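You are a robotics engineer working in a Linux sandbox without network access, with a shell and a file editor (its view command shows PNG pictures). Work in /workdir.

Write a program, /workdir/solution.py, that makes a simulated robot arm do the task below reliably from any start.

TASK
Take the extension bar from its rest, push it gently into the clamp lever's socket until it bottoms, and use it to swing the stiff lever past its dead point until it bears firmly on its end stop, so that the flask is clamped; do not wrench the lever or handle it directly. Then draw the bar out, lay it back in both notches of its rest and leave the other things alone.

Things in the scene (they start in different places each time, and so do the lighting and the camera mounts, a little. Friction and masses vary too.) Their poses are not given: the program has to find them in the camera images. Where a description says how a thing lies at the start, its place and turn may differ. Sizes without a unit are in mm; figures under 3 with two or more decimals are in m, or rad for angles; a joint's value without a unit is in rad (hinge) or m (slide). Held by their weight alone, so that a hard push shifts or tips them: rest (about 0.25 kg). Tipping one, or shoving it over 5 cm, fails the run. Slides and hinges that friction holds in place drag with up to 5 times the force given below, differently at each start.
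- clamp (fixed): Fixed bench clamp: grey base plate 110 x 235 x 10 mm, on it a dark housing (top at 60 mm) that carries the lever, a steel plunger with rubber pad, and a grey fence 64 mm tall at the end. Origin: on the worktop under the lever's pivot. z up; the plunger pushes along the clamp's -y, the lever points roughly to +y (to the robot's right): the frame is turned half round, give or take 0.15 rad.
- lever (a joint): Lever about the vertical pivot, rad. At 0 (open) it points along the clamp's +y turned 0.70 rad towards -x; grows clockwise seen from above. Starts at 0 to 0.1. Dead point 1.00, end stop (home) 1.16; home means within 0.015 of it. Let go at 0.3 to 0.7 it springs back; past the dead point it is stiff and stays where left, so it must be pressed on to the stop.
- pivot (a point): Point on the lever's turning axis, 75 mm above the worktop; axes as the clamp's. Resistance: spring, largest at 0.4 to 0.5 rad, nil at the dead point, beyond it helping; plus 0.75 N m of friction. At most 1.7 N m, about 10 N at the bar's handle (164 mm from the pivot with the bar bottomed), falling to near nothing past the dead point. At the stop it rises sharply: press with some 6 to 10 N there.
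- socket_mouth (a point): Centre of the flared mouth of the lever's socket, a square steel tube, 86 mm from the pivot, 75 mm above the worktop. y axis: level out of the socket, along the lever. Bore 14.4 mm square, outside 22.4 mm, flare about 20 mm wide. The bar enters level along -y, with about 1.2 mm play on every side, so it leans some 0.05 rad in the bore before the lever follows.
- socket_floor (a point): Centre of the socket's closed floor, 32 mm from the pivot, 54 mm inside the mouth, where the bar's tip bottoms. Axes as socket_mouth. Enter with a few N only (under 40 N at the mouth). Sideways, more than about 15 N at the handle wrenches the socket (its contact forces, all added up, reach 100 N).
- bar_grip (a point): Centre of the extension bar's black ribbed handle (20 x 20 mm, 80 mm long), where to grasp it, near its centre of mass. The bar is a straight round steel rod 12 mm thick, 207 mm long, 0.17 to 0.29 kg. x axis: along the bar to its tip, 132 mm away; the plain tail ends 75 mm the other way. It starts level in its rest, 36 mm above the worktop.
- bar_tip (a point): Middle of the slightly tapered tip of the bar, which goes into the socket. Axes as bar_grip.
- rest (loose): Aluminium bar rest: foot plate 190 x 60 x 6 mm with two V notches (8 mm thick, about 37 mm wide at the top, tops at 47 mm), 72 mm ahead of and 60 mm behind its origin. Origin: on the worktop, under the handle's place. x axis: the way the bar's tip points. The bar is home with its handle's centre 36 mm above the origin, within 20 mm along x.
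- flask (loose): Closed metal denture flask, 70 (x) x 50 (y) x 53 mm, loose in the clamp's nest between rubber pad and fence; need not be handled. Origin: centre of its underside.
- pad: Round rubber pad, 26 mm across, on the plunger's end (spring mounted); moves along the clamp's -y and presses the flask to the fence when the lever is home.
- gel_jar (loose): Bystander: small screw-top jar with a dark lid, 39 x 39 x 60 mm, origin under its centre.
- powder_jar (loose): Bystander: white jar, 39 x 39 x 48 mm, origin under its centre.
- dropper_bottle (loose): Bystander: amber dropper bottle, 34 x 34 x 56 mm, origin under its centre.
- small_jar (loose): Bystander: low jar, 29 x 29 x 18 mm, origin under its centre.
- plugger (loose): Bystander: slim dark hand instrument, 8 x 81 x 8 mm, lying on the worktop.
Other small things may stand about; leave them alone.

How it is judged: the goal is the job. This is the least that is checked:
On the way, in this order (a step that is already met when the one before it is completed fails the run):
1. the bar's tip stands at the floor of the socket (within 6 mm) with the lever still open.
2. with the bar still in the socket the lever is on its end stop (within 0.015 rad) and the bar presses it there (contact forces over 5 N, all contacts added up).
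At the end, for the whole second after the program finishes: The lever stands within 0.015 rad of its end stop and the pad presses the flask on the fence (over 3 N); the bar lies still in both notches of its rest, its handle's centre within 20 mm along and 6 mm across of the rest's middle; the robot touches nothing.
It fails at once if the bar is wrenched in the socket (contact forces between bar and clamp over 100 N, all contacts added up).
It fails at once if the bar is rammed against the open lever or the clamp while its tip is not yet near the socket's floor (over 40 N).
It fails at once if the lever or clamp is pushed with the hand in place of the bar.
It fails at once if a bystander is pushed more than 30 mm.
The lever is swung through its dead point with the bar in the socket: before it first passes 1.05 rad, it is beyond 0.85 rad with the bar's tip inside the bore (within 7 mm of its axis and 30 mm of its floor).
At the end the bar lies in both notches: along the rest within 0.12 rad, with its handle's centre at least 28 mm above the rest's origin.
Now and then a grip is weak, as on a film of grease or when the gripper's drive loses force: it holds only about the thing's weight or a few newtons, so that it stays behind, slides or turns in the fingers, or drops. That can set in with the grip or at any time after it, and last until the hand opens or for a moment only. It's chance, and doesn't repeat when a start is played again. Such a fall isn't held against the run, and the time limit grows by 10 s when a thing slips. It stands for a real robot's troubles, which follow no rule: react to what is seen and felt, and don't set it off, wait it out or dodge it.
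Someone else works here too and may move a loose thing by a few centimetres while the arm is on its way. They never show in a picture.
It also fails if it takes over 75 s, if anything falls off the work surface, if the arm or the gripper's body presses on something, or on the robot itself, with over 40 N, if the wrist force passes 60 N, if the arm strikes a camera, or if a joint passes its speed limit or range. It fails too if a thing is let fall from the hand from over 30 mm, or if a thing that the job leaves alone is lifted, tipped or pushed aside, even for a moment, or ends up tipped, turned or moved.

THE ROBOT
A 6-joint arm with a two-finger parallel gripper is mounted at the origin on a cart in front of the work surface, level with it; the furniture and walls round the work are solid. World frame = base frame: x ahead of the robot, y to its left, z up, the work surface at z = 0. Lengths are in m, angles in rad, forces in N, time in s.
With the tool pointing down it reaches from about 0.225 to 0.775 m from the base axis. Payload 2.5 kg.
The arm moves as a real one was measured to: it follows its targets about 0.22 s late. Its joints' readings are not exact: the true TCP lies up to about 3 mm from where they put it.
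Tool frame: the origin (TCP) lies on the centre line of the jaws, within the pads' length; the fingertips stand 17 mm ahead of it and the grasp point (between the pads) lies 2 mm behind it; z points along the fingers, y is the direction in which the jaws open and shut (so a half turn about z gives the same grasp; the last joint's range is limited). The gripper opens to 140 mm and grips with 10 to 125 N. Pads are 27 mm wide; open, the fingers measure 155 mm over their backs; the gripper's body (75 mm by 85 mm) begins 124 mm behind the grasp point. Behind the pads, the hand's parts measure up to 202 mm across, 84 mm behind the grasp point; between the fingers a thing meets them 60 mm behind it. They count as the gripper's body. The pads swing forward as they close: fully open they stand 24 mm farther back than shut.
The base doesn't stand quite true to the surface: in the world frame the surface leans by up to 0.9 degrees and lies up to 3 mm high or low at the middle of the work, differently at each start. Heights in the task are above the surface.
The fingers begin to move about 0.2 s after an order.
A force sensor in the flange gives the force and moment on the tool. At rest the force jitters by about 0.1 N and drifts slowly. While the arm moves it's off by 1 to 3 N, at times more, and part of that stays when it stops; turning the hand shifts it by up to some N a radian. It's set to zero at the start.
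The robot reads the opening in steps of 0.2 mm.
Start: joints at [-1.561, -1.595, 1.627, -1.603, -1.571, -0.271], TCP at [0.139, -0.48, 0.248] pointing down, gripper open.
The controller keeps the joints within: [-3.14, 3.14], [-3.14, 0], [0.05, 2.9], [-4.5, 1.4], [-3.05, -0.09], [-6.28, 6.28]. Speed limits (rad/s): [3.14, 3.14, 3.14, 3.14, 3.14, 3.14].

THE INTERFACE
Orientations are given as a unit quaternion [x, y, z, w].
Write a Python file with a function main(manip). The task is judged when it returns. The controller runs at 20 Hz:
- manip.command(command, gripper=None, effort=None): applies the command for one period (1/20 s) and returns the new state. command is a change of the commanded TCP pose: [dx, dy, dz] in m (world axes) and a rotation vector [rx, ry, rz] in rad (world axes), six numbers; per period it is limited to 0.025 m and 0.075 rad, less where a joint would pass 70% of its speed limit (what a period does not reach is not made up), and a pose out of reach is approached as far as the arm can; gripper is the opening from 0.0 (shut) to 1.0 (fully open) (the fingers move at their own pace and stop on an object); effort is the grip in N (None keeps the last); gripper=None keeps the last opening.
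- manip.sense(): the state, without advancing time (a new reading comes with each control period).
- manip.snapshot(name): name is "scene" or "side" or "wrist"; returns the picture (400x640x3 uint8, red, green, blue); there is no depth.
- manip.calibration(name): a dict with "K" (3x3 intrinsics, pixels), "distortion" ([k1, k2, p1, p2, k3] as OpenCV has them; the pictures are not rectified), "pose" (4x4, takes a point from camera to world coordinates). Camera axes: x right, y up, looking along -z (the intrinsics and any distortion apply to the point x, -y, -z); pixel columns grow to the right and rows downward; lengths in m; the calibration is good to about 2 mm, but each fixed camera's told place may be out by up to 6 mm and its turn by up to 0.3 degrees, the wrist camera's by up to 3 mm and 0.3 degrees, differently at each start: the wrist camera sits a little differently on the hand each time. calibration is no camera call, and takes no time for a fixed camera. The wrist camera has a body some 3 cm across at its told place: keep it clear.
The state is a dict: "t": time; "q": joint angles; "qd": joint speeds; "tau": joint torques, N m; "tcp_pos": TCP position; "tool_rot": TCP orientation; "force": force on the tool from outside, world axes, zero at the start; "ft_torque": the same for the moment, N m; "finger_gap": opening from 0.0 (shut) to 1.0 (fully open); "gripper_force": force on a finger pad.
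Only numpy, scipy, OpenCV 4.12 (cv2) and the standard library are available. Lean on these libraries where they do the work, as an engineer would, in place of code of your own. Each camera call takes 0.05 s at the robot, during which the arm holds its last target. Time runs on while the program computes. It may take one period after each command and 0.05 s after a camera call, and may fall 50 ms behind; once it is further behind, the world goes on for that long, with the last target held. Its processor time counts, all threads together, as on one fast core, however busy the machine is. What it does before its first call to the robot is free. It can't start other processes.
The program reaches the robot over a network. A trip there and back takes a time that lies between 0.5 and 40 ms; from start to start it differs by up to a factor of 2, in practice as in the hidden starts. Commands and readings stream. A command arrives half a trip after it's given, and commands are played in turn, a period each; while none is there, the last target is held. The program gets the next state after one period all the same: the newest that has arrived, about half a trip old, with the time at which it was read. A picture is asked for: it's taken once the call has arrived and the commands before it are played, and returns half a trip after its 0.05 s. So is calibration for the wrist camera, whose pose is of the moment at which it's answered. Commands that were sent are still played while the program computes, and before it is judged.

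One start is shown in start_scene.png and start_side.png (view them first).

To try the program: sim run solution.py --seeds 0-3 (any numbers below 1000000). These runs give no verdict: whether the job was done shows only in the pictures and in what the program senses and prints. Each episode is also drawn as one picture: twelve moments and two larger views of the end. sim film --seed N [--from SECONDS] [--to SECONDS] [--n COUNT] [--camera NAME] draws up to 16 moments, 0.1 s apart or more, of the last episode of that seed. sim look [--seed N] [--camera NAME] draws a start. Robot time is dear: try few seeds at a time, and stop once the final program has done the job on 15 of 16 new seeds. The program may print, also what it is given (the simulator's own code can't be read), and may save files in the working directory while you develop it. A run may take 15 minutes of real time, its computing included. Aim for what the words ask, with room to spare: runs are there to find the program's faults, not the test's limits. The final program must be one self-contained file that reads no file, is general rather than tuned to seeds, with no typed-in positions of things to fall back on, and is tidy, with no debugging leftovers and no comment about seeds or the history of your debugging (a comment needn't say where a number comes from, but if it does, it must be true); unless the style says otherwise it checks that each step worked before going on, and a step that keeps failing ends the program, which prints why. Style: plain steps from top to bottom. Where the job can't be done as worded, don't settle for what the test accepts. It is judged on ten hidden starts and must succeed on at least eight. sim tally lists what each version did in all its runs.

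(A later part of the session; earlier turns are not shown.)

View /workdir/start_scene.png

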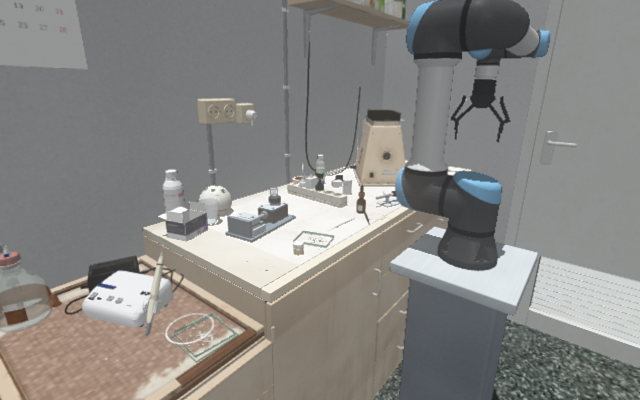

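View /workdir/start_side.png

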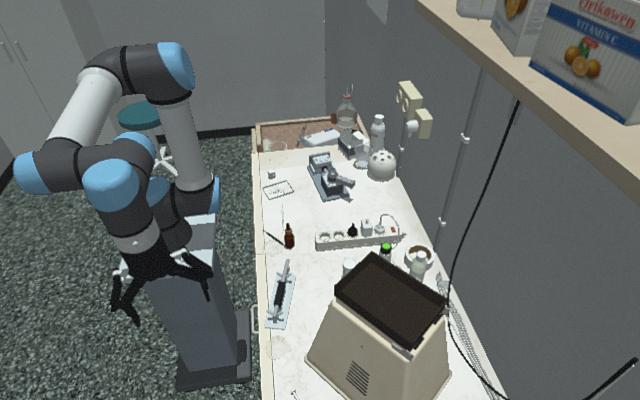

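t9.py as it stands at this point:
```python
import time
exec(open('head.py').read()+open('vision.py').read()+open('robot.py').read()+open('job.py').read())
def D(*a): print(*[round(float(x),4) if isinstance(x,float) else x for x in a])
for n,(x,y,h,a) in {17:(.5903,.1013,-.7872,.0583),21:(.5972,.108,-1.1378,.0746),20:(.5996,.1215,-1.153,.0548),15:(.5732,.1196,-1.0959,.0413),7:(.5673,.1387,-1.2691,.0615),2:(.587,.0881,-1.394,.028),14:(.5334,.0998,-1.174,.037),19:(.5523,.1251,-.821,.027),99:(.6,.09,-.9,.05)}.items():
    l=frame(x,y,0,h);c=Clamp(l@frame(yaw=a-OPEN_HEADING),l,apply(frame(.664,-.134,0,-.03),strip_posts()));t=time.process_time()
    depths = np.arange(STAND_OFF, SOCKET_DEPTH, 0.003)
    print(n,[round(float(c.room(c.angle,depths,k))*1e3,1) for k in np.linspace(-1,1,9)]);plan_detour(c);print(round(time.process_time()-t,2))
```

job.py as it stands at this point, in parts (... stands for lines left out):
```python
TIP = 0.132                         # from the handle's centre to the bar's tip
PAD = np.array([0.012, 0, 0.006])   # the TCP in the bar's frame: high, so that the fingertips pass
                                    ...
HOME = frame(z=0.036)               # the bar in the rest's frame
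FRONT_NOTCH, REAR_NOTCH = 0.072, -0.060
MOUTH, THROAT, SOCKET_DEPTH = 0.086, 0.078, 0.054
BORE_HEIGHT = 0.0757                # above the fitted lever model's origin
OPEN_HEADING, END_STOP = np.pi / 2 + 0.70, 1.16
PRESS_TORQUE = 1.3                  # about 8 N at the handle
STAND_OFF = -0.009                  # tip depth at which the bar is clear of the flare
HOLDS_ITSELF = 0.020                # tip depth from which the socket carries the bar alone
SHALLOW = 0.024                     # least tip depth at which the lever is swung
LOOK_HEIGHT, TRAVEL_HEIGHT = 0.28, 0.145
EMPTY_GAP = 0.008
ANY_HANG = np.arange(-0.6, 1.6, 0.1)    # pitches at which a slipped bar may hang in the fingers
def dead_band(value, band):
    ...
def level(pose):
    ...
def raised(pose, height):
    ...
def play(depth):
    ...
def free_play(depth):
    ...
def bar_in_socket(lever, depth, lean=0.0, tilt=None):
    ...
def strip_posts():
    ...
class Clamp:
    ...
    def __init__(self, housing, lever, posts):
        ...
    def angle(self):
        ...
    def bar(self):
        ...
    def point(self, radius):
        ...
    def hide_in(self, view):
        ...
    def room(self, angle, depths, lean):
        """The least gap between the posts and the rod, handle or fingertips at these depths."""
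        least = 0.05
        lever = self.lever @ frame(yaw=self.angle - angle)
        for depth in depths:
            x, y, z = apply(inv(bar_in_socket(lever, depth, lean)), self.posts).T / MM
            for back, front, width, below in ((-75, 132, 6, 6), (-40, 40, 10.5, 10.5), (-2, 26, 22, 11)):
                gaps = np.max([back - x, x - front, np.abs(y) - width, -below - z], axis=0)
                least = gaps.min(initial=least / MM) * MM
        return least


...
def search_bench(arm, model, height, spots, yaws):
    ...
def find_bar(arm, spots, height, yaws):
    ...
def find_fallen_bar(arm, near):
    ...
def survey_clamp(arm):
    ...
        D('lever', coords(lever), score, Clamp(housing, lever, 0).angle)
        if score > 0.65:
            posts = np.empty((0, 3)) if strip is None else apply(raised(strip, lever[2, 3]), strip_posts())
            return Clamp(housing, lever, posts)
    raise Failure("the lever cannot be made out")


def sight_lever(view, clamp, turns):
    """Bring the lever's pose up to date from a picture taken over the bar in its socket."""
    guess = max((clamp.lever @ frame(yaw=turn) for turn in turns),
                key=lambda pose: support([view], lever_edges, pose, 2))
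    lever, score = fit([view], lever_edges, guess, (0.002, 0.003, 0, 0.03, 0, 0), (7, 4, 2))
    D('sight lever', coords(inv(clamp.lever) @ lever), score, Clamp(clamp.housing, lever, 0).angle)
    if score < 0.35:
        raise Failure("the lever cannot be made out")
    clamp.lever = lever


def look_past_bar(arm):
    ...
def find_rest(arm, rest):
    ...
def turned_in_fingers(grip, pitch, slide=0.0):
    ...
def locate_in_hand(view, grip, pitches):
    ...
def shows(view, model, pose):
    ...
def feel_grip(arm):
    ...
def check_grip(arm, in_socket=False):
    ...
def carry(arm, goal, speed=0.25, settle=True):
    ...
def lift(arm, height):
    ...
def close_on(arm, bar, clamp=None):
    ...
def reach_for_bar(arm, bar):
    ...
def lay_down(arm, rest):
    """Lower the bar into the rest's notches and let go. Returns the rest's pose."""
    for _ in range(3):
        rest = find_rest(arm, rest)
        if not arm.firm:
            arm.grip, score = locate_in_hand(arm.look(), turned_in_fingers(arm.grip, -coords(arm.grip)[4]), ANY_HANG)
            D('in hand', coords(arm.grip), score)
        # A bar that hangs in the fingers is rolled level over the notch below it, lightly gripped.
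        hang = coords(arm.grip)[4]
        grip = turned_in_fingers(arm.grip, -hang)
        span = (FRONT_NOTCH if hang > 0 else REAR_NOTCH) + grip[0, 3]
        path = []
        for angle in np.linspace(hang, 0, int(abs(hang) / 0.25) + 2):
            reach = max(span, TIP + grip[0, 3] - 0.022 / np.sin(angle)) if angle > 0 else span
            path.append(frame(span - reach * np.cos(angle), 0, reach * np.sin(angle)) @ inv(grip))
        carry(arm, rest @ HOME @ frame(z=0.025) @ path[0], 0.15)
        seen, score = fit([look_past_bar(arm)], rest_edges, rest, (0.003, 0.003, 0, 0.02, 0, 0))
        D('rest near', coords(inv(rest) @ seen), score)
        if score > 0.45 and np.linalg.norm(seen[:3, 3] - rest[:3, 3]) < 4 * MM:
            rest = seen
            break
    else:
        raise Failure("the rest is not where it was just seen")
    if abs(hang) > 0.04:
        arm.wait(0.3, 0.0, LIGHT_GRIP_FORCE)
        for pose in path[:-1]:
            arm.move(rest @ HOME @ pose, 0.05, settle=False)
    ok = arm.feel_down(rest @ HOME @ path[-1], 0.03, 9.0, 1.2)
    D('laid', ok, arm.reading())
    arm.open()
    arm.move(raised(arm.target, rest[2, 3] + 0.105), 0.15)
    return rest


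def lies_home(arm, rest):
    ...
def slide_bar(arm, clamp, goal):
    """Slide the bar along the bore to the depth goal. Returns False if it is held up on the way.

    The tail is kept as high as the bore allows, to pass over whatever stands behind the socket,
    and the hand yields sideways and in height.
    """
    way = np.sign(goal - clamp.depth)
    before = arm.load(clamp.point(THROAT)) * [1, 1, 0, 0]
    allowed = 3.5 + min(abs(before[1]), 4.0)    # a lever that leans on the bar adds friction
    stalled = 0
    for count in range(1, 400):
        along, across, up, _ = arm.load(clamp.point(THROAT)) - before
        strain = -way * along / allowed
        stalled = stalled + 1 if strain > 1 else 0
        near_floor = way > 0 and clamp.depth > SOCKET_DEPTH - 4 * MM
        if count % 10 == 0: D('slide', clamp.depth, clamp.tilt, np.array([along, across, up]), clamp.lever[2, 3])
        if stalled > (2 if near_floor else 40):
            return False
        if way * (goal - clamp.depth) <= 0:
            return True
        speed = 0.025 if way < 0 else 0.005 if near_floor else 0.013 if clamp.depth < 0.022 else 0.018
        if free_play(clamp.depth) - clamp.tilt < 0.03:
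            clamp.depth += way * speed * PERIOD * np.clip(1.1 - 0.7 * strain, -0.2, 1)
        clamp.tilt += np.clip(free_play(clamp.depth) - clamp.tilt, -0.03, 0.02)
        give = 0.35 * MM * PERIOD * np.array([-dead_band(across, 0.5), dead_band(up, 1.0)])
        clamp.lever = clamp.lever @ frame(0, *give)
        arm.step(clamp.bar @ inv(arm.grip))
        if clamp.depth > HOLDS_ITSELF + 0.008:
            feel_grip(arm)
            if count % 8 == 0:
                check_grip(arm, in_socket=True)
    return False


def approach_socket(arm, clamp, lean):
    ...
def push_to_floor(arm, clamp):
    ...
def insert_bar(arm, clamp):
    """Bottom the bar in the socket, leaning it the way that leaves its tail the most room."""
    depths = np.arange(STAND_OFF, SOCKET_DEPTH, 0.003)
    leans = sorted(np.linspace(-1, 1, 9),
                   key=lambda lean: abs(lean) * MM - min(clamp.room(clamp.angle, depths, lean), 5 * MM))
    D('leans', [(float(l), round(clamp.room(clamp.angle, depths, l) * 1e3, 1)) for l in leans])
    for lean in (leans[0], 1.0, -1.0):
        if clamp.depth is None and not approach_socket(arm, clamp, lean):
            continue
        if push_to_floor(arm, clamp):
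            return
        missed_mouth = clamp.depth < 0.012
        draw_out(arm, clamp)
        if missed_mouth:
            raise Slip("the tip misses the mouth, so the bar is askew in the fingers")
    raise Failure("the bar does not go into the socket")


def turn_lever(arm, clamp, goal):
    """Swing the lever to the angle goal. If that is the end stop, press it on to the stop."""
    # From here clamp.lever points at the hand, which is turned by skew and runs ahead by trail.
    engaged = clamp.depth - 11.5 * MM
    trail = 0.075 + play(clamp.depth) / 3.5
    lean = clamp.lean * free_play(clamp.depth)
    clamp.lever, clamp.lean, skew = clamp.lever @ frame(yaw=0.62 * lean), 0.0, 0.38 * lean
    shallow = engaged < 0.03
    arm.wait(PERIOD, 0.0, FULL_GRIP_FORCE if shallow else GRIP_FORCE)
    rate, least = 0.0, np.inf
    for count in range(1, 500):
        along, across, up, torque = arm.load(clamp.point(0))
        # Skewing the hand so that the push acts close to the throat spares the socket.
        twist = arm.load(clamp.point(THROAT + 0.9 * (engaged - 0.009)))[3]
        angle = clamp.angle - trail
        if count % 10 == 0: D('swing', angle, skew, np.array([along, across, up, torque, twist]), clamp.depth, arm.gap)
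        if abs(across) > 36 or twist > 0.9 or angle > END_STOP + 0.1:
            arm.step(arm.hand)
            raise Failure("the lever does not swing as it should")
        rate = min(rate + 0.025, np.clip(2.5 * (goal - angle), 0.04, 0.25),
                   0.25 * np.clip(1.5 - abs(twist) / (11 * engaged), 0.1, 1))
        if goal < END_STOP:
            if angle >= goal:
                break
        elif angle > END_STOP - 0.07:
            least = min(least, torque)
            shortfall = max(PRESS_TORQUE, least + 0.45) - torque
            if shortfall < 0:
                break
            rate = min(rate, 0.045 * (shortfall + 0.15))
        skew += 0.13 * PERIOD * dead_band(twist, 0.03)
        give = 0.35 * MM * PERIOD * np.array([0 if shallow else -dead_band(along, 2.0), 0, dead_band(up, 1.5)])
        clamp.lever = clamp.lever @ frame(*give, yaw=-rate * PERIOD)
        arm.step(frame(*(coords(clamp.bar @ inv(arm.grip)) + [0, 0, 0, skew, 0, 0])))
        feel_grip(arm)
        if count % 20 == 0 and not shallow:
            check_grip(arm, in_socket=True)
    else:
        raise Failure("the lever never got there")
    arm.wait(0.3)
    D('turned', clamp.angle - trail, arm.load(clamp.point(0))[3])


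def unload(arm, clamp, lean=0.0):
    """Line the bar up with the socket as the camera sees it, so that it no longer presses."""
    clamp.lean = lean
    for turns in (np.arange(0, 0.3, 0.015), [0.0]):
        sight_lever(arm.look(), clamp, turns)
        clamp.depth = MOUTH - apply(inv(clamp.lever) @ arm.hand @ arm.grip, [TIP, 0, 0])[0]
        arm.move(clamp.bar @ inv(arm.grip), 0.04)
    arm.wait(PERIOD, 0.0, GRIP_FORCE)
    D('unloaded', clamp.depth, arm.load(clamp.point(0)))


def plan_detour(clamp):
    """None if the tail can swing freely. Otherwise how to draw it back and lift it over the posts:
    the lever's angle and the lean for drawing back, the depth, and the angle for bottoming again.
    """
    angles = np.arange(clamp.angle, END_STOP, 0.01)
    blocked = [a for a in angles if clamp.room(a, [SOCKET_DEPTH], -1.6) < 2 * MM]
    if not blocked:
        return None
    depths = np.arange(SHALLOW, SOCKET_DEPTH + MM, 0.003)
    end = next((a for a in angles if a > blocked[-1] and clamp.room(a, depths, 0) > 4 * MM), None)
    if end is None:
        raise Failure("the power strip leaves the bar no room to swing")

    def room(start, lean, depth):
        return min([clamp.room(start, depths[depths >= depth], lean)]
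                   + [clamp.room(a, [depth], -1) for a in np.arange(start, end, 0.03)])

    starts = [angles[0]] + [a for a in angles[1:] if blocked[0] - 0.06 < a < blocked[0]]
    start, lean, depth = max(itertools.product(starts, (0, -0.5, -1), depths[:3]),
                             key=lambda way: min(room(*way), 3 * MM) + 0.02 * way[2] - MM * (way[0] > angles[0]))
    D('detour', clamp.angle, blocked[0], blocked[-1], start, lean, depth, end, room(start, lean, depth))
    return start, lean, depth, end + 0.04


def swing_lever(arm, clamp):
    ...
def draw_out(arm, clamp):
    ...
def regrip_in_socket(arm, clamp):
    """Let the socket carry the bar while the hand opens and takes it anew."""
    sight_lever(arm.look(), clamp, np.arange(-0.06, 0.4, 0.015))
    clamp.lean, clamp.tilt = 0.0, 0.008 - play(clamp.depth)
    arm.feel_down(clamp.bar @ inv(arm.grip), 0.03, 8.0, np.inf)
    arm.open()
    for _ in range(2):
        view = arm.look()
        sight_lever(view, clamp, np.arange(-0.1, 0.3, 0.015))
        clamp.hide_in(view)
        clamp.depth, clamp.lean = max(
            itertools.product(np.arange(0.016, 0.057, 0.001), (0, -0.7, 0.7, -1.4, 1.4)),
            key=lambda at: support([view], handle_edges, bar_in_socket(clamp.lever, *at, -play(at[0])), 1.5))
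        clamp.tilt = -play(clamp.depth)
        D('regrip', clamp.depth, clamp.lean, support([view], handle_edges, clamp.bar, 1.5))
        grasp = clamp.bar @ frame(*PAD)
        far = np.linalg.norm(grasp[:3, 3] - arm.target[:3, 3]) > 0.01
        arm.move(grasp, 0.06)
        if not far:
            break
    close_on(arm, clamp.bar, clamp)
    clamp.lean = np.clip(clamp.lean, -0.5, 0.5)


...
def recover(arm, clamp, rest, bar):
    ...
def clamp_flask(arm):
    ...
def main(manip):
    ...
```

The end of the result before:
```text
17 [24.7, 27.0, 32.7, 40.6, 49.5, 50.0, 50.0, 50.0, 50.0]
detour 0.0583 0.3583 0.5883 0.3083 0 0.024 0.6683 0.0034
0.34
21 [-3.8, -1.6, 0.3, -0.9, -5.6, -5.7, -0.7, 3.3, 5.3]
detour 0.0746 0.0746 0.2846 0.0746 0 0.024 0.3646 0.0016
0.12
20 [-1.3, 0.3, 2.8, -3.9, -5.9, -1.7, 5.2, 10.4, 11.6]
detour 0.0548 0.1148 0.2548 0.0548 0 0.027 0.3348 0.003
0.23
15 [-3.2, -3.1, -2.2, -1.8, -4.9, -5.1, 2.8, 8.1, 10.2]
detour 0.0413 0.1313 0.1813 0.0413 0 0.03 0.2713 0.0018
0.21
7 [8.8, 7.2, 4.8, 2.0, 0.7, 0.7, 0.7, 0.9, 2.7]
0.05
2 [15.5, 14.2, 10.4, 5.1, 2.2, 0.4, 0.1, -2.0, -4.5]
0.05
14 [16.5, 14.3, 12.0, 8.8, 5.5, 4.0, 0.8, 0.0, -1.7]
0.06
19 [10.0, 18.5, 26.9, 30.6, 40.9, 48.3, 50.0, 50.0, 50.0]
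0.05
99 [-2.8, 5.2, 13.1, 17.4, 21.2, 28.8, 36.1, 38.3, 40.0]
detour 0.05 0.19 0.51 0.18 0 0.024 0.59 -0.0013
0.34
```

```bash
cd /workdir; cat > post.py <<'E'
_sc=survey_clamp
def survey_clamp(arm):
    global _C; _C=_sc(arm); return _C
_cf=clamp_flask
def clamp_flask(arm):
    _cf(arm); D('FINISHED')
    if arm.state['t']>66: return
    c=_C;V=[];arm.move(raised(arm.target,.17),settle=False)
    for side in (0.038, -0.072):
        arm.move(level(c.lever) @ frame(0.117, side, 0.125, np.pi));V.append(arm.look())
    l,s=fit(V,lever_edges,c.lever,(.003,.003,.003,.05,0,0));h,s2=fit(V,lambda e:housing_edges(e)[[*range(0,25),*range(39,56)]],c.housing,(.003,.003,.003,.02,0,0))
    D('FINAL LEVER',Clamp(c.housing,l,0).angle,Clamp(h,l,0).angle,s,s2)
E
cat head.py vision.py robot.py job.py post.py rec.py > x4.py; (sim run x4.py --seeds 17; sim run x4.py --seeds 19-21) > d/log2.txt; grep -vE "slide|swing|drawn|leans" d/log2.txt
```

```text
seed 17: ran (36.49 s, 0.63 s of it while the program computed)
  peaks (forces smoothed over 0.04 s; joint_speed as a share of its limit): {'wrist_N': 33.35, 'joint_speed': 0.41}
  printed:
    TAG 90265
    [2.17] search bar_edges [ 0.4669 -0.3447  0.0356  1.3269  0.      0.    ] 0.9286
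    [4.59] search strip_edges [ 0.6643 -0.131   0.0014 -0.0338  0.      0.    ] 0.8846
    [6.63] search housing_edges [ 0.5911  0.1032  0.0082 -3.0011  0.      0.    ] 1.0
    [9.70] lever [ 0.5903  0.1012  0.0061 -0.7868  0.      0.    ] 0.9551 0.0571
    [13.95] bar [ 0.466  -0.3442  0.0376  1.3239  0.      0.    ] 1.0389 0.8889
    [14.96] bar near [-0.      0.0001  0.     -0.0001  0.      0.    ] 0.8077
    [16.61] grip [-0.0121  0.0003 -0.0064 -0.0021 -0.0004  0.0006] 0.7183 0.0158 79.7642
    [28.66] bottom 0.0555
    [29.07] detour 0.0571 0.3471 0.5871 0.2971 0 0.024 0.6671 0.0029
    [31.77] turned 0.2972 1.9874
    [31.83] sight lever [ 0.0003 -0.0012  0.      0.0959  0.      0.    ] 0.9254 0.2924
    [32.88] sight lever [-0.0013  0.0005  0.     -0.0024  0.      0.    ] 0.9385 0.2948
    [33.18] unloaded 0.0529 [ 0.3565 -0.009  -0.9335 -0.0291]
1 run
seed 19: ran (52.96 s, 1.01 s of it while the program computed)
  peaks (forces smoothed over 0.04 s; joint_speed as a share of its limit): {'wrist_N': 18.48, 'joint_speed': 0.39}
  printed:
    TAG 82956
    [2.17] search bar_edges [ 0.4964 -0.3151  0.0352  1.519   0.      0.    ] 0.9524
    [4.62] search strip_edges [ 0.6622 -0.1321  0.0008 -0.0317  0.      0.    ] 0.8462
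    [6.67] search housing_edges [ 0.551   0.1276  0.0045 -3.0659  0.      0.    ] 1.0
    [9.67] lever [ 0.5522  0.125   0.0033 -0.8216  0.      0.    ] 0.9426 0.0281
    [13.82] bar [ 0.4955 -0.3183  0.0352  1.519   0.      0.    ] 1.0318 0.8818
    [14.82] bar near [-0.  0.  0.  0.  0.  0.] 0.9327
    [16.48] grip [-0.0123  0.0015 -0.0063 -0.0044 -0.0004  0.0004] 0.8767 0.0161 79.8376
    [28.35] bottom 0.0551
    [35.92] turned 1.1466 1.5039
    [35.97] sight lever [ 0.0003 -0.0032  0.      0.1038  0.      0.    ] 0.8806 1.1341
    [37.08] sight lever [-0.0008  0.0004  0.      0.0021  0.      0.    ] 0.8462 1.1321
    [37.48] unloaded 0.0529 [ 0.1919 -0.0529 -0.3753  0.0105]
    [43.38] rest [-0.0022  0.0005 -0.0043 -0.0001  0.      0.    ] 0.9296
    [44.78] rest near [ 0.001   0.0004  0.     -0.011   0.      0.    ] 0.7763
    [46.03] laid True [-1.3026 -1.8953 -1.821   0.0076  0.0231 -0.015 ]
    [47.71] home [ 0.0009  0.0005 -0.0013  0.0072  0.      0.    ] 1.0
    [47.71] FINISHED
    [51.56] FINAL LEVER 1.1606 1.1635 0.951 0.47
    Done: the lever is on its end stop and the bar is back in its rest.
seed 20: ran (63.67 s, 1.22 s of it while the program computed)
  peaks (forces smoothed over 0.04 s; joint_speed as a share of its limit): {'wrist_N': 23.51, 'joint_speed': 0.39}
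  printed:
    TAG 92893
    [2.19] search bar_edges [ 0.3902 -0.3246  0.0385  1.4657  0.      0.    ] 0.8571
    [4.62] search strip_edges [ 0.663  -0.1322  0.0047 -0.0228  0.      0.    ] 0.9038
    [6.69] search housing_edges [0.5992 0.1219 0.0035 2.9113 0.     0.    ] 1.0
    [9.70] lever [ 0.5995  0.1215  0.0029 -1.1521  0.      0.    ] 0.935 0.0528
    [14.18] bar [ 0.3924 -0.3272  0.0401  1.4592  0.      0.    ] 0.9389 0.7889
    [15.18] bar near [-0.0001  0.0002  0.     -0.0023  0.      0.    ] 0.9327
    [16.82] grip [-0.0122 -0.0002 -0.0063 -0.0014 -0.0005  0.0004] 0.9155 0.0161 79.878
    [28.71] bottom 0.0553
    [29.11] detour 0.0528 0.0828 0.2628 0.0528 0 0.024 0.3328 0.0064
    [29.16] sight lever [-0.0012  0.0001  0.     -0.0068  0.      0.    ] 1.0 0.0596
    [29.92] sight lever [-0.0001 -0.      0.     -0.0002  0.      0.    ] 1.0 0.0598
    [30.22] unloaded 0.0524 [-0.5209  0.2096 -0.9443 -0.0288]
    [35.77] turned 0.3728 2.0866
    [35.83] sight lever [ 0.0013 -0.0016  0.      0.0749  0.      0.    ] 0.72 0.4282
    [36.73] sight lever [-0.0011  0.0022  0.     -0.0017  0.      0.    ] 0.44 0.43
    [37.27] unloaded 0.0243 [-0.862  -0.1139  3.4506  0.0669]
    [40.39] bottom 0.0542
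    [45.91] turned 1.137 1.5153
    [45.96] sight lever [ 0.0012 -0.001   0.      0.0752  0.      0.    ] 0.8 1.1535
    [46.96] sight lever [ 0.0002  0.0011  0.     -0.0052  0.      0.    ] 0.4615 1.1587
    [47.46] unloaded 0.0538 [-1.1563  1.6855  1.9491 -0.0262]
    [54.10] rest [ 0.0056  0.0011 -0.0056  0.0038  0.      0.    ] 0.8108
    [55.46] rest near [ 0.0017 -0.0007  0.      0.0077  0.      0.    ] 0.7568
    [56.71] laid True [  0.739  -13.0496   2.7986   0.0617  -0.2186  -0.3223]
    [58.35] home [ 0.0001 -0.0006 -0.0007 -0.0017  0.      0.    ] 0.9444
    [58.35] FINISHED
    [62.26] FINAL LEVER 1.1593 1.1596 0.8939 0.47
    Done: the lever is on its end stop and the bar is back in its rest.
seed 21: ran (65.38 s, 1.0 s of it while the program computed)
  peaks (forces smoothed over 0.04 s; joint_speed as a share of its limit): {'wrist_N': 26.31, 'joint_speed': 0.55}
  printed:
    TAG 14661
    [2.22] search bar_edges [ 0.4439 -0.2782  0.0407  1.878   0.      0.    ] 0.9444
    [4.67] search strip_edges [ 0.6655 -0.1305 -0.0003 -0.0279  0.      0.    ] 0.9519
    [6.70] search housing_edges [0.5979 0.1089 0.0016 2.952  0.     0.    ] 1.0
    [9.75] lever [ 0.5971  0.1079  0.002  -1.1378  0.      0.    ] 0.9551 0.0736
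    [13.96] bar [ 0.4447 -0.2776  0.0414  1.8751  0.      0.    ] 1.1254 0.9754
    [14.91] bar near [-0.0001  0.0002  0.     -0.002   0.      0.    ] 0.9712
    [16.57] grip [-0.0125 -0.0003 -0.0062 -0.0015 -0.0004  0.0001] 0.9714 0.0161 80.1152
    [28.91] bottom 0.0552
    [29.31] detour 0.0736 0.0736 0.2736 0.0736 0 0.024 0.3536 -0.0011
    [29.36] sight lever [ 0.0005  0.      0.     -0.0018  0.      0.    ] 0.8154 0.0754
    [30.16] sight lever [-0.      0.0003  0.     -0.005   0.      0.    ] 0.7077 0.0804
    [30.66] unloaded 0.0541 [-0.6702 -0.0236 -0.5875 -0.0016]
    [38.47] turned 0.3946 2.3425
    [38.52] sight lever [-0.0001 -0.0014  0.      0.0505  0.      0.    ] 0.6 0.4781
    [39.33] sight lever [-0.0001  0.0008  0.     -0.0007  0.      0.    ] 0.52 0.4788
    [39.67] unloaded 0.0229 [-0.758   1.324   3.0018 -0.0551]
    [42.90] bottom 0.0556
    [48.32] turned 1.1366 1.4956
    [48.37] sight lever [-0.0002 -0.0008  0.      0.0724  0.      0.    ] 0.8788 1.1553
    [49.37] sight lever [-0.0007  0.0004  0.     -0.0006  0.      0.    ] 0.7692 1.1559
    [49.67] unloaded 0.053 [-0.1115  0.1661  1.3045  0.0363]
    [55.85] rest [ 0.0042  0.0012 -0.0055 -0.0013  0.      0.    ] 1.0
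    [57.21] rest near [ 0.0002  0.      0.     -0.0022  0.      0.    ] 0.8649
    [58.51] laid False [-1.6773  0.6297  8.5604  0.8079 -0.4236 -0.0331]
    [60.15] home [-0.0001 -0.0009  0.0004 -0.001   0.      0.    ] 0.8679
    [60.15] FINISHED
    [63.96] FINAL LEVER 1.1613 1.163 0.9187 0.48
    Done: the lever is on its end stop and the bar is back in its rest.
3 run
```

```bash
cd /workdir; for s in 17 20 21; do awk "/^seed $s:/{f=1;print;next} /^seed /{f=0} f" d/log2.txt | awk '/grip/{g=1} /rest/{g=0} g'; done
```

```text
    [16.61] grip [-0.0121  0.0003 -0.0064 -0.0021 -0.0004  0.0006] 0.7183 0.0158 79.7642
    [16.61] leans [(0.0, np.float64(47.3)), (-0.25, np.float64(38.5)), (0.25, np.float64(50.0)), (-0.5, np.float64(30.8)), (0.5, np.float64(50.0)), (-0.75, np.float64(25.0)), (0.75, np.float64(50.0)), (-1.0, np.float64(22.8)), (1.0, np.float64(50.0))]
    [23.48] slide -0.0032 0.208 [-0.0113  0.0482 -0.0654] 0.0061
    [23.98] slide 0.0033 0.208 [ 0.0249 -0.0687  0.0109] 0.0061
    [24.48] slide 0.0098 0.208 [ 0.1576  0.0216 -0.6172] 0.0061
    [24.98] slide 0.0163 0.208 [-0.1152  0.0712 -0.3882] 0.0061
    [25.48] slide 0.023 0.1876 [-0.9403  0.0416 -1.5735] 0.0061
    [26.03] slide 0.0312 0.0999 [-0.4621  0.0459 -0.9308] 0.006
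    [26.59] slide 0.0402 0.0617 [-0.1517  0.0774 -0.0755] 0.006
    [27.14] slide 0.0492 0.0417 [ 0.1714  0.1474 -1.0267] 0.006
    [27.75] slide 0.0523 0.0368 [ 0.0758  0.1198 -0.5417] 0.006
    [28.31] slide 0.0548 0.0334 [-0.4313  0.0261 -0.7132] 0.006
    [28.66] bottom 0.0555
    [29.07] detour 0.0571 0.3471 0.5871 0.2971 0 0.024 0.6671 0.0029
    [29.57] swing 0.0222 -0.0003 [-1.1684 -1.8495 -1.154   0.1329 -0.0733] 0.054 0.0158
    [30.07] swing 0.1445 -0.0101 [ -2.913  -14.6362  -3.2107   1.552   -0.0517] 0.054 0.0158
    [30.62] swing 0.2509 -0.0081 [ -1.7818 -16.2329  -3.1605   1.8396   0.0734] 0.054 0.0158
    [31.12] swing 0.2852 -0.0068 [ -1.3    -17.5293  -2.9792   1.9409   0.0422] 0.054 0.0158
    [31.77] turned 0.2972 1.9874
    [31.83] sight lever [ 0.0003 -0.0012  0.      0.0959  0.      0.    ] 0.9254 0.2924
    [32.88] sight lever [-0.0013  0.0005  0.     -0.0024  0.      0.    ] 0.9385 0.2948
    [33.18] unloaded 0.0529 [ 0.3565 -0.009  -0.9335 -0.0291]
    [33.69] slide 0.0417 0.0575 [-0.0901  0.016  -0.7996] 0.0052
    [34.24] slide 0.0292 0.1137 [ 0.1156 -0.033  -0.334 ] 0.0052
    [34.99] swing 0.2161 0.0 [ 0.0091 -1.2654  0.4595  0.0895 -0.0115] 0.0229 0.0132
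    Stopped: the lever does not swing as it should.
    [16.82] grip [-0.0122 -0.0002 -0.0063 -0.0014 -0.0005  0.0004] 0.9155 0.0161 79.878
    [16.88] leans [(0.5, np.float64(5.0)), (0.75, np.float64(8.8)), (1.0, np.float64(9.6)), (-0.5, np.float64(3.4)), (-0.75, np.float64(0.9)), (-1.0, np.float64(-0.8)), (0.25, np.float64(-2.3)), (-0.25, np.float64(-4.3)), (0.0, np.float64(-6.0))]
    [23.69] slide -0.0032 0.208 [ 0.0654  0.0197 -0.0365] 0.0029
    [24.19] slide 0.0033 0.208 [ 0.1498  0.0387 -0.4921] 0.0029
    [24.69] slide 0.0098 0.208 [-0.3915  0.0652  0.2724] 0.0029
    [25.19] slide 0.0163 0.208 [-0.5353  0.0273  0.8195] 0.0029
    [25.69] slide 0.0224 0.198 [-1.1853  0.0918  1.8036] 0.003
    [26.19] slide 0.0302 0.1061 [-0.888   0.1006  1.4602] 0.0032
    [26.75] slide 0.039 0.0652 [-0.112   0.0804 -0.0496] 0.0032
    [27.30] slide 0.048 0.0437 [ 0.1996  0.1112 -0.6533] 0.0032
    [27.91] slide 0.0525 0.0366 [ 0.3518  0.1037 -1.2122] 0.0032
    [28.46] slide 0.0549 0.0332 [-2.3397  0.2052 -0.4804] 0.0032
    [28.71] bottom 0.0553
    [29.11] detour 0.0528 0.0828 0.2628 0.0528 0 0.024 0.3328 0.0064
    [29.16] sight lever [-0.0012  0.0001  0.     -0.0068  0.      0.    ] 1.0 0.0596
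    [29.92] sight lever [-0.0001 -0.      0.     -0.0002  0.      0.    ] 1.0 0.0598
    [30.22] unloaded 0.0524 [-0.5209  0.2096 -0.9443 -0.0288]
    [30.72] slide 0.0419 0.0569 [ 0.9948 -0.0983 -1.1001] 0.0032
    [31.27] slide 0.031 0.1009 [ 1.4802 -0.0485 -0.7605] 0.0032
    [32.12] swing -0.0142 0.0 [ 1.0635 -3.1592  0.8196  0.2794  0.0272] 0.0239 0.0138
    [32.62] swing 0.0758 0.0046 [  1.3669 -15.179   -1.5754   1.3631   0.1363] 0.0239 0.0138
    [33.12] swing 0.1405 0.0113 [  1.9827 -17.877   -2.0001   1.5911   0.148 ] 0.0239 0.0138
    [33.62] swing 0.1998 0.0185 [  2.6656 -19.9814  -2.607    1.7395   0.1293] 0.0239 0.0138
    [34.12] swing 0.2636 0.0253 [  3.2473 -21.7869  -2.9089   1.8877   0.1358] 0.0239 0.0138
    [34.62] swing 0.3214 0.0325 [  3.3887 -23.2252  -2.0584   2.0137   0.1481] 0.0239 0.0138
    [35.12] swing 0.3588 0.0391 [  3.7137 -24.2576  -1.7553   2.0708   0.1217] 0.0239 0.0138
    [35.77] turned 0.3728 2.0866
    [35.83] sight lever [ 0.0013 -0.0016  0.      0.0749  0.      0.    ] 0.72 0.4282
    [36.73] sight lever [-0.0011  0.0022  0.     -0.0017  0.      0.    ] 0.44 0.43
    [37.27] unloaded 0.0243 [-0.862  -0.1139  3.4506  0.0669]
    [37.77] slide 0.0301 0.107 [-2.2874 -0.8538  2.733 ] 0.0028
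    [38.33] slide 0.0366 0.0735 [-1.6707 -1.1349  1.3531] 0.0029
    [38.88] slide 0.0441 0.0517 [-1.2069 -1.2657 -0.1583] 0.0029
    [39.43] slide 0.0509 0.0389 [-0.7578 -1.1301 -1.1354] 0.0029
    [40.04] slide 0.0533 0.0354 [-0.5911 -0.8795 -0.9051] 0.0029
    [40.39] bottom 0.0542
    [41.24] swing 0.3946 -0.0014 [-0.4307 -8.6286 -2.3876  0.7591 -0.1683] 0.0527 0.0138
    [41.74] swing 0.5193 -0.0011 [  0.5735 -17.1753  -4.5903   1.9674   0.1258] 0.0527 0.0138
    [42.30] swing 0.6443 0.0007 [  0.2246 -17.6071  -3.39     1.9309   0.0442] 0.0527 0.0138
    [42.80] swing 0.7693 0.0013 [ -0.1115 -16.4498  -1.988    1.7782   0.0161] 0.0527 0.0138
    [43.35] swing 0.8943 0.0007 [ -0.4539 -14.0368  -1.6343   1.4295  -0.0762] 0.0527 0.0138
    [43.85] swing 1.0193 -0.0023 [ -1.4693 -10.4639  -0.5741   1.0277  -0.0999] 0.0527 0.0138
    [44.40] swing 1.0974 -0.007 [-1.8639 -6.5474  0.711   0.6061 -0.0965] 0.0527 0.0138
    [44.90] swing 1.1174 -0.0086 [-1.8112 -5.0913  0.9568  0.5058 -0.0388] 0.0527 0.0138
    [45.46] swing 1.1351 -0.0079 [-0.9595 -9.1569 -0.0195  1.0897  0.1101] 0.0527 0.0138
    [45.91] turned 1.137 1.5153
    [45.96] sight lever [ 0.0012 -0.001   0.      0.0752  0.      0.    ] 0.8 1.1535
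    [46.96] sight lever [ 0.0002  0.0011  0.     -0.0052  0.      0.    ] 0.4615 1.1587
    [47.46] unloaded 0.0538 [-1.1563  1.6855  1.9491 -0.0262]
    [47.97] slide 0.0442 0.0515 [ 2.3321 -1.3556  0.9256] 0.0018
    [48.52] slide 0.0344 0.0828 [ 2.4574 -1.3199  1.7618] 0.0019
    [49.07] slide 0.0248 0.158 [ 2.5061 -1.3855  2.3644] 0.002
    [49.57] slide 0.0157 0.208 [ 2.2353 -0.9745  2.5794] 0.0023
    [50.07] slide 0.0045 0.208 [ 1.006  -1.2801  0.5959] 0.0024
    [50.57] slide -0.0079 0.208 [ 0.4261 -1.4418 -0.2028] 0.0024
    [16.57] grip [-0.0125 -0.0003 -0.0062 -0.0015 -0.0004  0.0001] 0.9714 0.0161 80.1152
    [16.57] leans [(1.0, np.float64(2.3)), (0.75, np.float64(0.1)), (-0.25, np.float64(-0.4)), (-0.5, np.float64(-1.9)), (0.5, np.float64(-3.8)), (-0.75, np.float64(-4.0)), (0.25, np.float64(-5.6)), (0.0, np.float64(-6.0)), (-1.0, np.float64(-5.6))]
    [23.18] slide -0.0032 0.208 [ 0.0398 -0.0257  0.1594] 0.002
    [23.68] slide 0.0033 0.208 [ 0.1797 -0.0313 -0.2539] 0.002
    [24.18] slide 0.0098 0.208 [ 0.1615 -0.0486 -0.1566] 0.002
    [24.68] slide 0.0163 0.208 [-0.7486  0.9328  0.1148] 0.002
    [25.18] slide 0.0214 0.208 [-2.6282  2.0382 -0.916 ] 0.002
    [25.68] slide 0.0244 0.1638 [-3.7504  1.373  -1.5071] 0.0019
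    [26.18] slide 0.0288 0.1166 [-2.1499  0.5437 -1.164 ] 0.0019
    [26.73] slide 0.0361 0.0757 [-0.9229  0.124  -1.4951] 0.0019
    [27.34] slide 0.0445 0.0508 [-0.5802  0.0226 -1.1021] 0.0018
    [27.89] slide 0.0514 0.0381 [-0.3948  0.0355 -0.8553] 0.0018
    [28.45] slide 0.0539 0.0345 [-0.2376  0.0149 -0.9539] 0.0018
    [28.91] bottom 0.0552
    [29.31] detour 0.0736 0.0736 0.2736 0.0736 0 0.024 0.3536 -0.0011
    [29.36] sight lever [ 0.0005  0.      0.     -0.0018  0.      0.    ] 0.8154 0.0754
    [30.16] sight lever [-0.      0.0003  0.     -0.005   0.      0.    ] 0.7077 0.0804
    [30.66] unloaded 0.0541 [-0.6702 -0.0236 -0.5875 -0.0016]
    [31.17] slide 0.044 0.0517 [ 1.1698  0.084  -0.7514] 0.0018
    [31.72] slide 0.0335 0.0869 [ 1.2522  0.0314 -0.65  ] 0.0018
    [32.27] slide 0.024 0.1699 [ 1.9841  1.1731 -2.2359] 0.0017
    [32.82] swing -0.0232 -0.0079 [ 1.4944 -0.8704 -0.4539  0.0979  0.0296] 0.0231 0.0138
    [33.32] swing 0.0709 -0.0052 [  0.8882 -16.5296  -3.4307   1.4799   0.1508] 0.0231 0.0138
    [33.82] swing 0.1086 0.0028 [  0.8063 -18.7998  -3.0099   1.6703   0.1596] 0.0231 0.0138
    [34.32] swing 0.1427 0.0111 [  0.7032 -20.3184  -2.3793   1.7999   0.1683] 0.0231 0.0138
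    [34.82] swing 0.1694 0.0198 [  0.3684 -21.4693  -1.4405   1.8931   0.1694] 0.0231 0.0138
    [35.32] swing 0.1938 0.0286 [  0.704  -22.6544  -1.8947   1.9931   0.1762] 0.0231 0.0138
    [35.82] swing 0.2242 0.0371 [  0.7865 -23.828   -1.9655   2.0654   0.1567] 0.0231 0.0138
    [36.32] swing 0.2628 0.045 [  0.6457 -24.9726  -1.1203   2.1637   0.1635] 0.0231 0.0138
    [36.82] swing 0.3018 0.0529 [  0.9594 -26.0544  -1.3947   2.2283   0.1452] 0.0231 0.0138
    [37.32] swing 0.3441 0.0606 [  1.4462 -27.0851  -1.816    2.2899   0.1302] 0.0231 0.0138
    [37.82] swing 0.3806 0.0664 [  1.4969 -27.7315  -1.1914   2.3202   0.1079] 0.0231 0.0138
    [38.47] turned 0.3946 2.3425
    [38.52] sight lever [-0.0001 -0.0014  0.      0.0505  0.      0.    ] 0.6 0.4781
    [39.33] sight lever [-0.0001  0.0008  0.     -0.0007  0.      0.    ] 0.52 0.4788
    [39.67] unloaded 0.0229 [-0.758   1.324   3.0018 -0.0551]
    [40.18] slide 0.0299 0.1087 [-1.7276 -1.3572  2.1711] 0.0012
    [40.73] slide 0.0381 0.0683 [-0.9116 -1.2989  1.5284] 0.0014
    [41.28] slide 0.047 0.0455 [-0.2876 -1.3477  0.3851] 0.0014
    [41.84] slide 0.0521 0.0371 [ 0.1595 -1.3326 -0.5752] 0.0014
    [42.44] slide 0.0546 0.0336 [-0.1157 -1.2911  0.2519] 0.0014
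    [42.90] bottom 0.0556
    [43.75] swing 0.4439 0.0006 [-1.3165 -4.6989 -1.6648  0.4457 -0.07  ] 0.0541 0.0138
    [44.25] swing 0.5679 -0.0028 [ -0.0945 -19.0293  -4.7797   2.1655   0.0975] 0.0541 0.0138
    [44.81] swing 0.6929 0.0006 [ -1.2199 -18.9682  -1.5469   2.0846   0.0236] 0.0541 0.0138
    [45.31] swing 0.8179 0.0006 [ -1.6133 -17.2663  -0.2299   1.8414  -0.0352] 0.0541 0.0138
    [45.86] swing 0.9429 -0.0006 [ -2.3037 -14.2506   0.9373   1.4852  -0.0668] 0.0541 0.0138
    [46.36] swing 1.0679 -0.0046 [ -3.2069 -10.5085   2.8576   1.0649  -0.0832] 0.0541 0.0138
    [46.91] swing 1.1084 -0.0086 [-1.6234 -7.4971  2.2296  0.7488 -0.0624] 0.0541 0.0138
    [47.41] swing 1.1248 -0.0094 [-1.2204 -6.796   1.9086  0.6817 -0.0532] 0.0541 0.0138
    [47.97] swing 1.1363 -0.0087 [ -0.0929 -10.9084   0.4906   1.2942   0.1133] 0.0541 0.0138
    [48.32] turned 1.1366 1.4956
    [48.37] sight lever [-0.0002 -0.0008  0.      0.0724  0.      0.    ] 0.8788 1.1553
    [49.37] sight lever [-0.0007  0.0004  0.     -0.0006  0.      0.    ] 0.7692 1.1559
    [49.67] unloaded 0.053 [-0.1115  0.1661  1.3045  0.0363]
    [50.17] slide 0.0424 0.0556 [ 1.0435 -0.303   1.2337] 0.0011
    [50.73] slide 0.0318 0.0965 [ 1.5299 -0.3148  2.0306] 0.0011
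    [51.23] slide 0.0221 0.2035 [ 1.9892 -0.3301  2.432 ] 0.0013
    [51.73] slide 0.0127 0.208 [ 0.9202 -0.2288  1.7903] 0.0015
    [52.23] slide 0.0003 0.208 [-0.3599 -0.2776 -0.2338] 0.0016
```

```bash
cd /workdir; python3 - <<'E'
s=open('job.py').read()
def rep(a,b):
    global s
    assert a in s,a
    s=s.replace(a,b)
rep('''            x, y, z = apply(inv(bar_in_socket(lever, depth, lean)), self.posts).T / MM
''','''            bar = bar_in_socket(lever, depth, lean)
            x, y, z = apply(inv(level(bar)), self.posts).T / MM
            x /= bar[2, 2]
            z -= x * bar[2, 0]
''')
a=s.index("def turn_lever");b=s.index("def unload")
s=s[:a]+'''def turn_lever(arm, clamp, goal):
    """Swing the lever to the angle goal. If that is the end stop, press it on to the stop."""
    engaged = clamp.depth - 11.5 * MM
    shallow = engaged < 0.03
    arm.wait(PERIOD, 0.0, FULL_GRIP_FORCE if shallow else GRIP_FORCE)
    # aim points from the pivot at the hand, which is turned off that line by skew.
    lean = clamp.lean * free_play(clamp.depth)
    aim, skew = clamp.lever @ frame(yaw=0.62 * lean), 0.38 * lean
    clamp.lean = 0.0
    rate, least = 0.0, np.inf
    for count in range(1, 500):
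        along, across, up, torque = arm.load(clamp.point(0))
        # Skewing the hand so that the push acts close to the throat spares the socket.
        twist = arm.load(clamp.point(THROAT + 0.9 * (engaged - 0.012)))[3]
        if count % 10 == 0: D('swing', clamp.angle, skew, np.array([along, across, up, torque, twist]), clamp.depth, arm.gap)
        if abs(across) > 36 or twist > 0.9 or clamp.angle > END_STOP + 0.1:
            arm.step(arm.hand)
            raise Failure("the lever does not swing as it should")
        rate = min(rate + 0.025, np.clip(2.5 * (goal - clamp.angle), 0.04, 0.25),
                   0.25 * np.clip(1.5 - abs(twist) / (11 * engaged), 0.1, 1))
        if goal < END_STOP:
            if clamp.angle >= goal:
                break
        elif clamp.angle > END_STOP - 0.07:
            least = min(least, torque)
            shortfall = max(PRESS_TORQUE, least + 0.45) - torque
            if shortfall < 0:
                break
            rate = min(rate, 0.045 * (shortfall + 0.15))
        skew += (0.25 if shallow else 0.13) * PERIOD * dead_band(twist, 0.03)
        give = 0.35 * MM * PERIOD * np.array([0 if shallow else -dead_band(along, 2.0), 0, dead_band(up, 1.5)])
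        aim = aim @ frame(*give, yaw=-rate * PERIOD)
        arm.step(frame(*(coords(bar_in_socket(aim, clamp.depth) @ inv(arm.grip)) + [0, 0, 0, skew, 0, 0])))
        # The lever trails the hand by the play and by the fingers' spring.
        trail = 0.065 + play(clamp.depth) / 3 - 1.2 * skew
        clamp.lever = aim @ frame(yaw=min(trail, wrap(heading(clamp.lever) - heading(aim))))
        feel_grip(arm)
        if count % 20 == 0 and not shallow:
            check_grip(arm, in_socket=True)
    else:
        raise Failure("the lever never got there")
    arm.wait(0.3)
    D('turned', clamp.angle, arm.load(clamp.point(0))[3])


'''+s[b:]
rep("for turns in (np.arange(0, 0.3, 0.015), [0.0]):\n        sight_lever(arm.look(), clamp, turns)","for spread in (0.06, 0.0):\n        sight_lever(arm.look(), clamp, spread)")
rep('''def sight_lever(view, clamp, turns):
    """Bring the lever's pose up to date from a picture taken over the bar in its socket."""
    guess = max((clamp.lever @ frame(yaw=turn) for turn in turns),''','''def sight_lever(view, clamp, spread):
    """Correct the lever's pose, up to spread rad off, from a picture taken over the bar in its socket."""
    guess = max((clamp.lever @ frame(yaw=turn) for turn in np.arange(-spread, spread + 0.001, 0.015)),''')
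rep('''    if score < 0.35:
        raise Failure("the lever cannot be made out")
    clamp.lever = lever''','''    if score > 0.4:
        clamp.lever = lever''')
rep("sight_lever(arm.look(), clamp, np.arange(-0.06, 0.4, 0.015))","sight_lever(arm.look(), clamp, 0.3)")
rep("sight_lever(view, clamp, np.arange(-0.1, 0.3, 0.015))","sight_lever(view, clamp, 0.15)")
rep("    arm.wait(PERIOD, 0.0, GRIP_FORCE)\n    D('unloaded', clamp.depth, arm.load(clamp.point(0)))","    D('unloaded', clamp.depth, arm.load(clamp.point(0)), arm.state['gripper_force'])")
rep("            clamp.depth += way * speed * PERIOD * np.clip(1.1 - 0.7 * strain, -0.2, 1)","            advance = speed * PERIOD * np.clip(1.1 - 0.7 * strain, -0.2, 1)\n            clamp.depth += way * min(advance, abs(goal - clamp.depth))")
rep("if way * (goal - clamp.depth) <= 0:","if abs(goal - clamp.depth) < 0.01 * MM:")
rep("blocked[0] - 0.06 < a < blocked[0]]","-0.05 < a - blocked[0] < 0.005]")
rep("(0, -0.5, -1), depths[:3])","(0, -0.5, -0.75, -1), depths[:3])")
rep("np.arange(start, end, 0.03)","np.arange(start, end, 0.025)")
rep("    D('leans', [(float(l), round(clamp.room(clamp.angle, depths, l) * 1e3, 1)) for l in leans])","    D('leans', leans[0], clamp.room(clamp.angle, depths, leans[0]))")
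rep("    ok = arm.feel_down(rest","    D('force', arm.state['gripper_force'])\n    ok = arm.feel_down(rest")
open('job.py','w').write(s)
E
python3 t9.py
cat > inj.py <<'E'
# dev only: emulate slips.  CASE=(function name, delay s, kind)
_step=Arm.step; _inj=dict(t=None,on=False,done=False)
def _wrapf(n):
    f=globals()[n]
    def g(arm,*a,**k):
        if _inj['t'] is None: _inj['t']=arm.state['t']+CASE[1]
        return f(arm,*a,**k)
    globals()[n]=g
_wrapf(CASE[0])
def _istep(self,target,gap=None,effort=None):
    t=self.state['t'];kind=CASE[2]
    if _inj['t'] is not None and not _inj['done'] and t>=_inj['t']:
        if not _inj['on']: D('INJECT',CASE)
        _inj['on']=True
        if gap is not None and gap>.03: _inj['done']=True;_inj['on']=False
        elif kind=='drop': gap=.028 if t<_inj['t']+.4 else 0.0
        elif kind=='brief': gap=CASE[3] if t<_inj['t']+CASE[4] else gap if gap is not None else 0.0 if t<_inj['t']+CASE[4]+.2 else None
        else: gap=CASE[3]
    _step(self,target,gap,effort)
    if _inj['on'] and kind in('grease','brief') and self.gap>.012:
        if len(_R.log)%10==0 and t<_inj['t']+2: D('true force',self.state['gripper_force'],self.gap)
        self.state=dict(self.state,gripper_force=80.0)
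Arm.step=_istep
_look=Arm.look
def _ilook(self):
    f=self.state['gripper_force'];v=_look(self);self.state=dict(self.state,gripper_force=f);return v
Arm.look=_ilook
E
cat > case.sh <<'E'
#!/bin/bash
# case.sh seed "CASE tuple"
(cat head.py vision.py robot.py job.py; echo "CASE=$2"; cat inj.py rec.py) > xi.py
sim run xi.py --seeds $1 > d/last.txt; head -3 d/last.txt; awk '/INJECT/{f=1} f' d/last.txt | grep -vE "slide|swing "
E
chmod +x case.sh; cat head.py vision.py robot.py job.py post.py rec.py > x4.py; sim run x4.py --seeds 17 | awk '/peaks|seed/{print} /bottom/{f=1} f'; ./case.sh 22 "('approach_socket',2.6,'drop')"
```

```text
17 [24.3, 29.3, 33.3, 40.9, 49.5, 50.0, 50.0, 50.0, 50.0]
detour 0.0583 0.3583 0.5883 0.3083 0 0.024 0.6683 0.0037
0.75
21 [-3.8, -1.6, 0.7, -0.9, -5.6, -5.7, -0.7, 3.3, 5.4]
detour 0.0746 0.0746 0.2846 0.0746 -0.5 0.024 0.3646 0.0007
0.17
20 [-1.3, 0.3, 2.8, -3.9, -5.9, -2.9, 5.2, 11.0, 11.7]
detour 0.0548 0.1148 0.2548 0.0548 0 0.027 0.3348 0.004
0.64
15 [-3.0, -3.1, -2.2, -1.8, -4.9, -5.9, 2.8, 8.1, 10.2]
detour 0.0413 0.1113 0.1813 0.0413 0 0.03 0.2713 0.0018
0.51
7 [8.8, 7.2, 4.8, 2.0, 0.8, 0.8, 0.8, 1.5, 3.0]
0.09
2 [15.5, 14.2, 10.4, 5.5, 2.4, 0.6, 0.2, -1.9, -4.5]
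0.09
14 [16.5, 14.3, 12.0, 9.1, 6.5, 4.1, 0.8, 0.0, -1.4]
0.11
19 [9.6, 18.1, 27.2, 33.3, 40.9, 48.3, 50.0, 50.0, 50.0]
0.13
99 [-2.9, 4.1, 12.9, 18.0, 21.4, 28.8, 36.1, 38.3, 40.0]
detour 0.05 0.19 0.51 0.19 0 0.024 0.59 0.0012
0.91
seed 17: ran (36.69 s, 0.98 s of it while the program computed)
  peaks (forces smoothed over 0.04 s; joint_speed as a share of its limit): {'wrist_N': 33.11, 'joint_speed': 0.41}
    [28.61] bottom 0.0555
    [29.27] detour 0.0575 0.3475 0.5875 0.2975 0 0.024 0.6675 0.0031
    [29.77] swing 0.0575 -0.0002 [-1.3148 -1.8733 -0.6747  0.1519 -0.0424] 0.054 0.0158
    [30.27] swing 0.1476 -0.006 [ -2.8153 -15.3811  -3.3675   1.5546  -0.05  ] 0.054 0.0158
    [30.82] swing 0.2537 -0.0048 [ -1.3622 -17.1719  -3.8083   1.8366   0.0437] 0.054 0.0158
    [31.32] swing 0.2882 -0.0029 [ -1.687  -18.4233  -2.1106   1.9769   0.0602] 0.054 0.0158
    [31.93] turned 0.2992 1.9986
    [31.98] sight lever [ 0.0002 -0.0012  0.      0.0091  0.      0.    ] 0.9254 0.2901
    [33.03] sight lever [-0.0012  0.0005  0.     -0.0023  0.      0.    ] 0.8923 0.2925
    [33.38] unloaded 0.0529 [ 0.0812 -0.0325 -0.4308 -0.0239] 79.5042
    [33.88] slide 0.0417 0.0575 [-0.0124  0.1259 -0.6523] 0.0051
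    [34.44] slide 0.0292 0.1137 [ 0.1229  0.0733 -0.3917] 0.0051
    [35.19] swing 0.2925 0.0 [-0.1554 -1.0213  0.5821  0.0739 -0.0062] 0.024 0.0132
    Stopped: the lever does not swing as it should.
seed 17 drawn, picture: /workdir/pics/film_47_17.png
seed 17 drawn, picture: /workdir/pics/film_47_17.png
1 run
seed 22: ran (74.93 s, 2.53 s of it while the program computed)
  peaks (forces smoothed over 0.04 s; joint_speed as a share of its limit): {'wrist_N': 18.14, 'joint_speed': 0.34}
  printed:
    [19.93] INJECT ('approach_socket', 2.6, 'drop')
    Slip at 20.2 s: the grip fell to 0 N.
    [20.78] in hand [-0.0119 -0.0009  0.0239  0.0073  1.2131  0.007 ] 0.473
    Slip at 20.8 s: the bar is gone from the fingers.
    [23.70] search bar_edges [ 0.5165 -0.2085  0.024   1.9239  0.      0.    ] 0.7778
    [26.52] bar [ 0.5182 -0.2098  0.0264  1.9079  0.      0.    ] 0.7635 0.6135
    [26.63] bar again [ 0.5172 -0.2087  0.0196  1.9073  0.      0.    ] 0.7586
    [28.98] bar [ 0.5182 -0.2099  0.0268  1.9107  0.      0.    ] 0.7635 0.6135
    [29.10] bar again [ 0.518  -0.2086  0.0196  1.895   0.      0.    ] 0.7217
    [31.52] bar [ 0.5184 -0.2101  0.0275  1.8865 -0.3155  0.0017] 0.9155 0.6106
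    [32.67] bar near [-0.      0.0003 -0.     -0.0016  0.      0.    ] 0.9327
    [34.32] grip [-0.0122 -0.0005 -0.0063  0.0003 -0.0007  0.0005] 0.8333 0.0184 80.6622
    [34.32] leans 0.0 0.05
    Slip at 34.4 s: the grip fell to 5 N.
    [38.46] bar [ 0.5191 -0.2102  0.0273  1.8888 -0.3159 -0.0005] 0.9108 0.6087
    [39.62] bar near [-0.      0.0002 -0.     -0.0014  0.      0.    ] 0.9231
    [41.27] grip [-0.0121 -0.0005 -0.0064  0.0002 -0.0006  0.0006] 0.8732 0.0163 80.5619
    [41.27] leans 0.0 0.05
    [53.31] bottom 0.0551
    [61.13] turned 1.1576 1.5546
    [61.18] sight lever [-0.0008 -0.0024  0.     -0.0058  0.      0.    ] 0.9385 1.1633
    [62.19] sight lever [ 0.0002 -0.      0.      0.0126  0.      0.    ] 0.9692 1.1507
    [62.74] unloaded 0.0529 [-0.1275  0.4034  0.3074 -0.0854] 80.253
    [69.31] rest [ 0.0015 -0.0008  0.003   0.0106  0.      0.    ] 0.8873
    [70.67] rest near [ 0.0009 -0.      0.     -0.0002  0.      0.    ] 0.8356
    [70.67] force 80.1936
    [71.92] laid True [ 4.0127  2.7144  2.4162  0.1968 -0.0874 -0.2224]
    [73.58] home [-0.0001 -0.0006 -0.0012 -0.003   0.      0.    ] 0.8519
    Done: the lever is on its end stop and the bar is back in its rest.
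seed 22 drawn, picture: /workdir/pics/film_48_22.png
1 run
```

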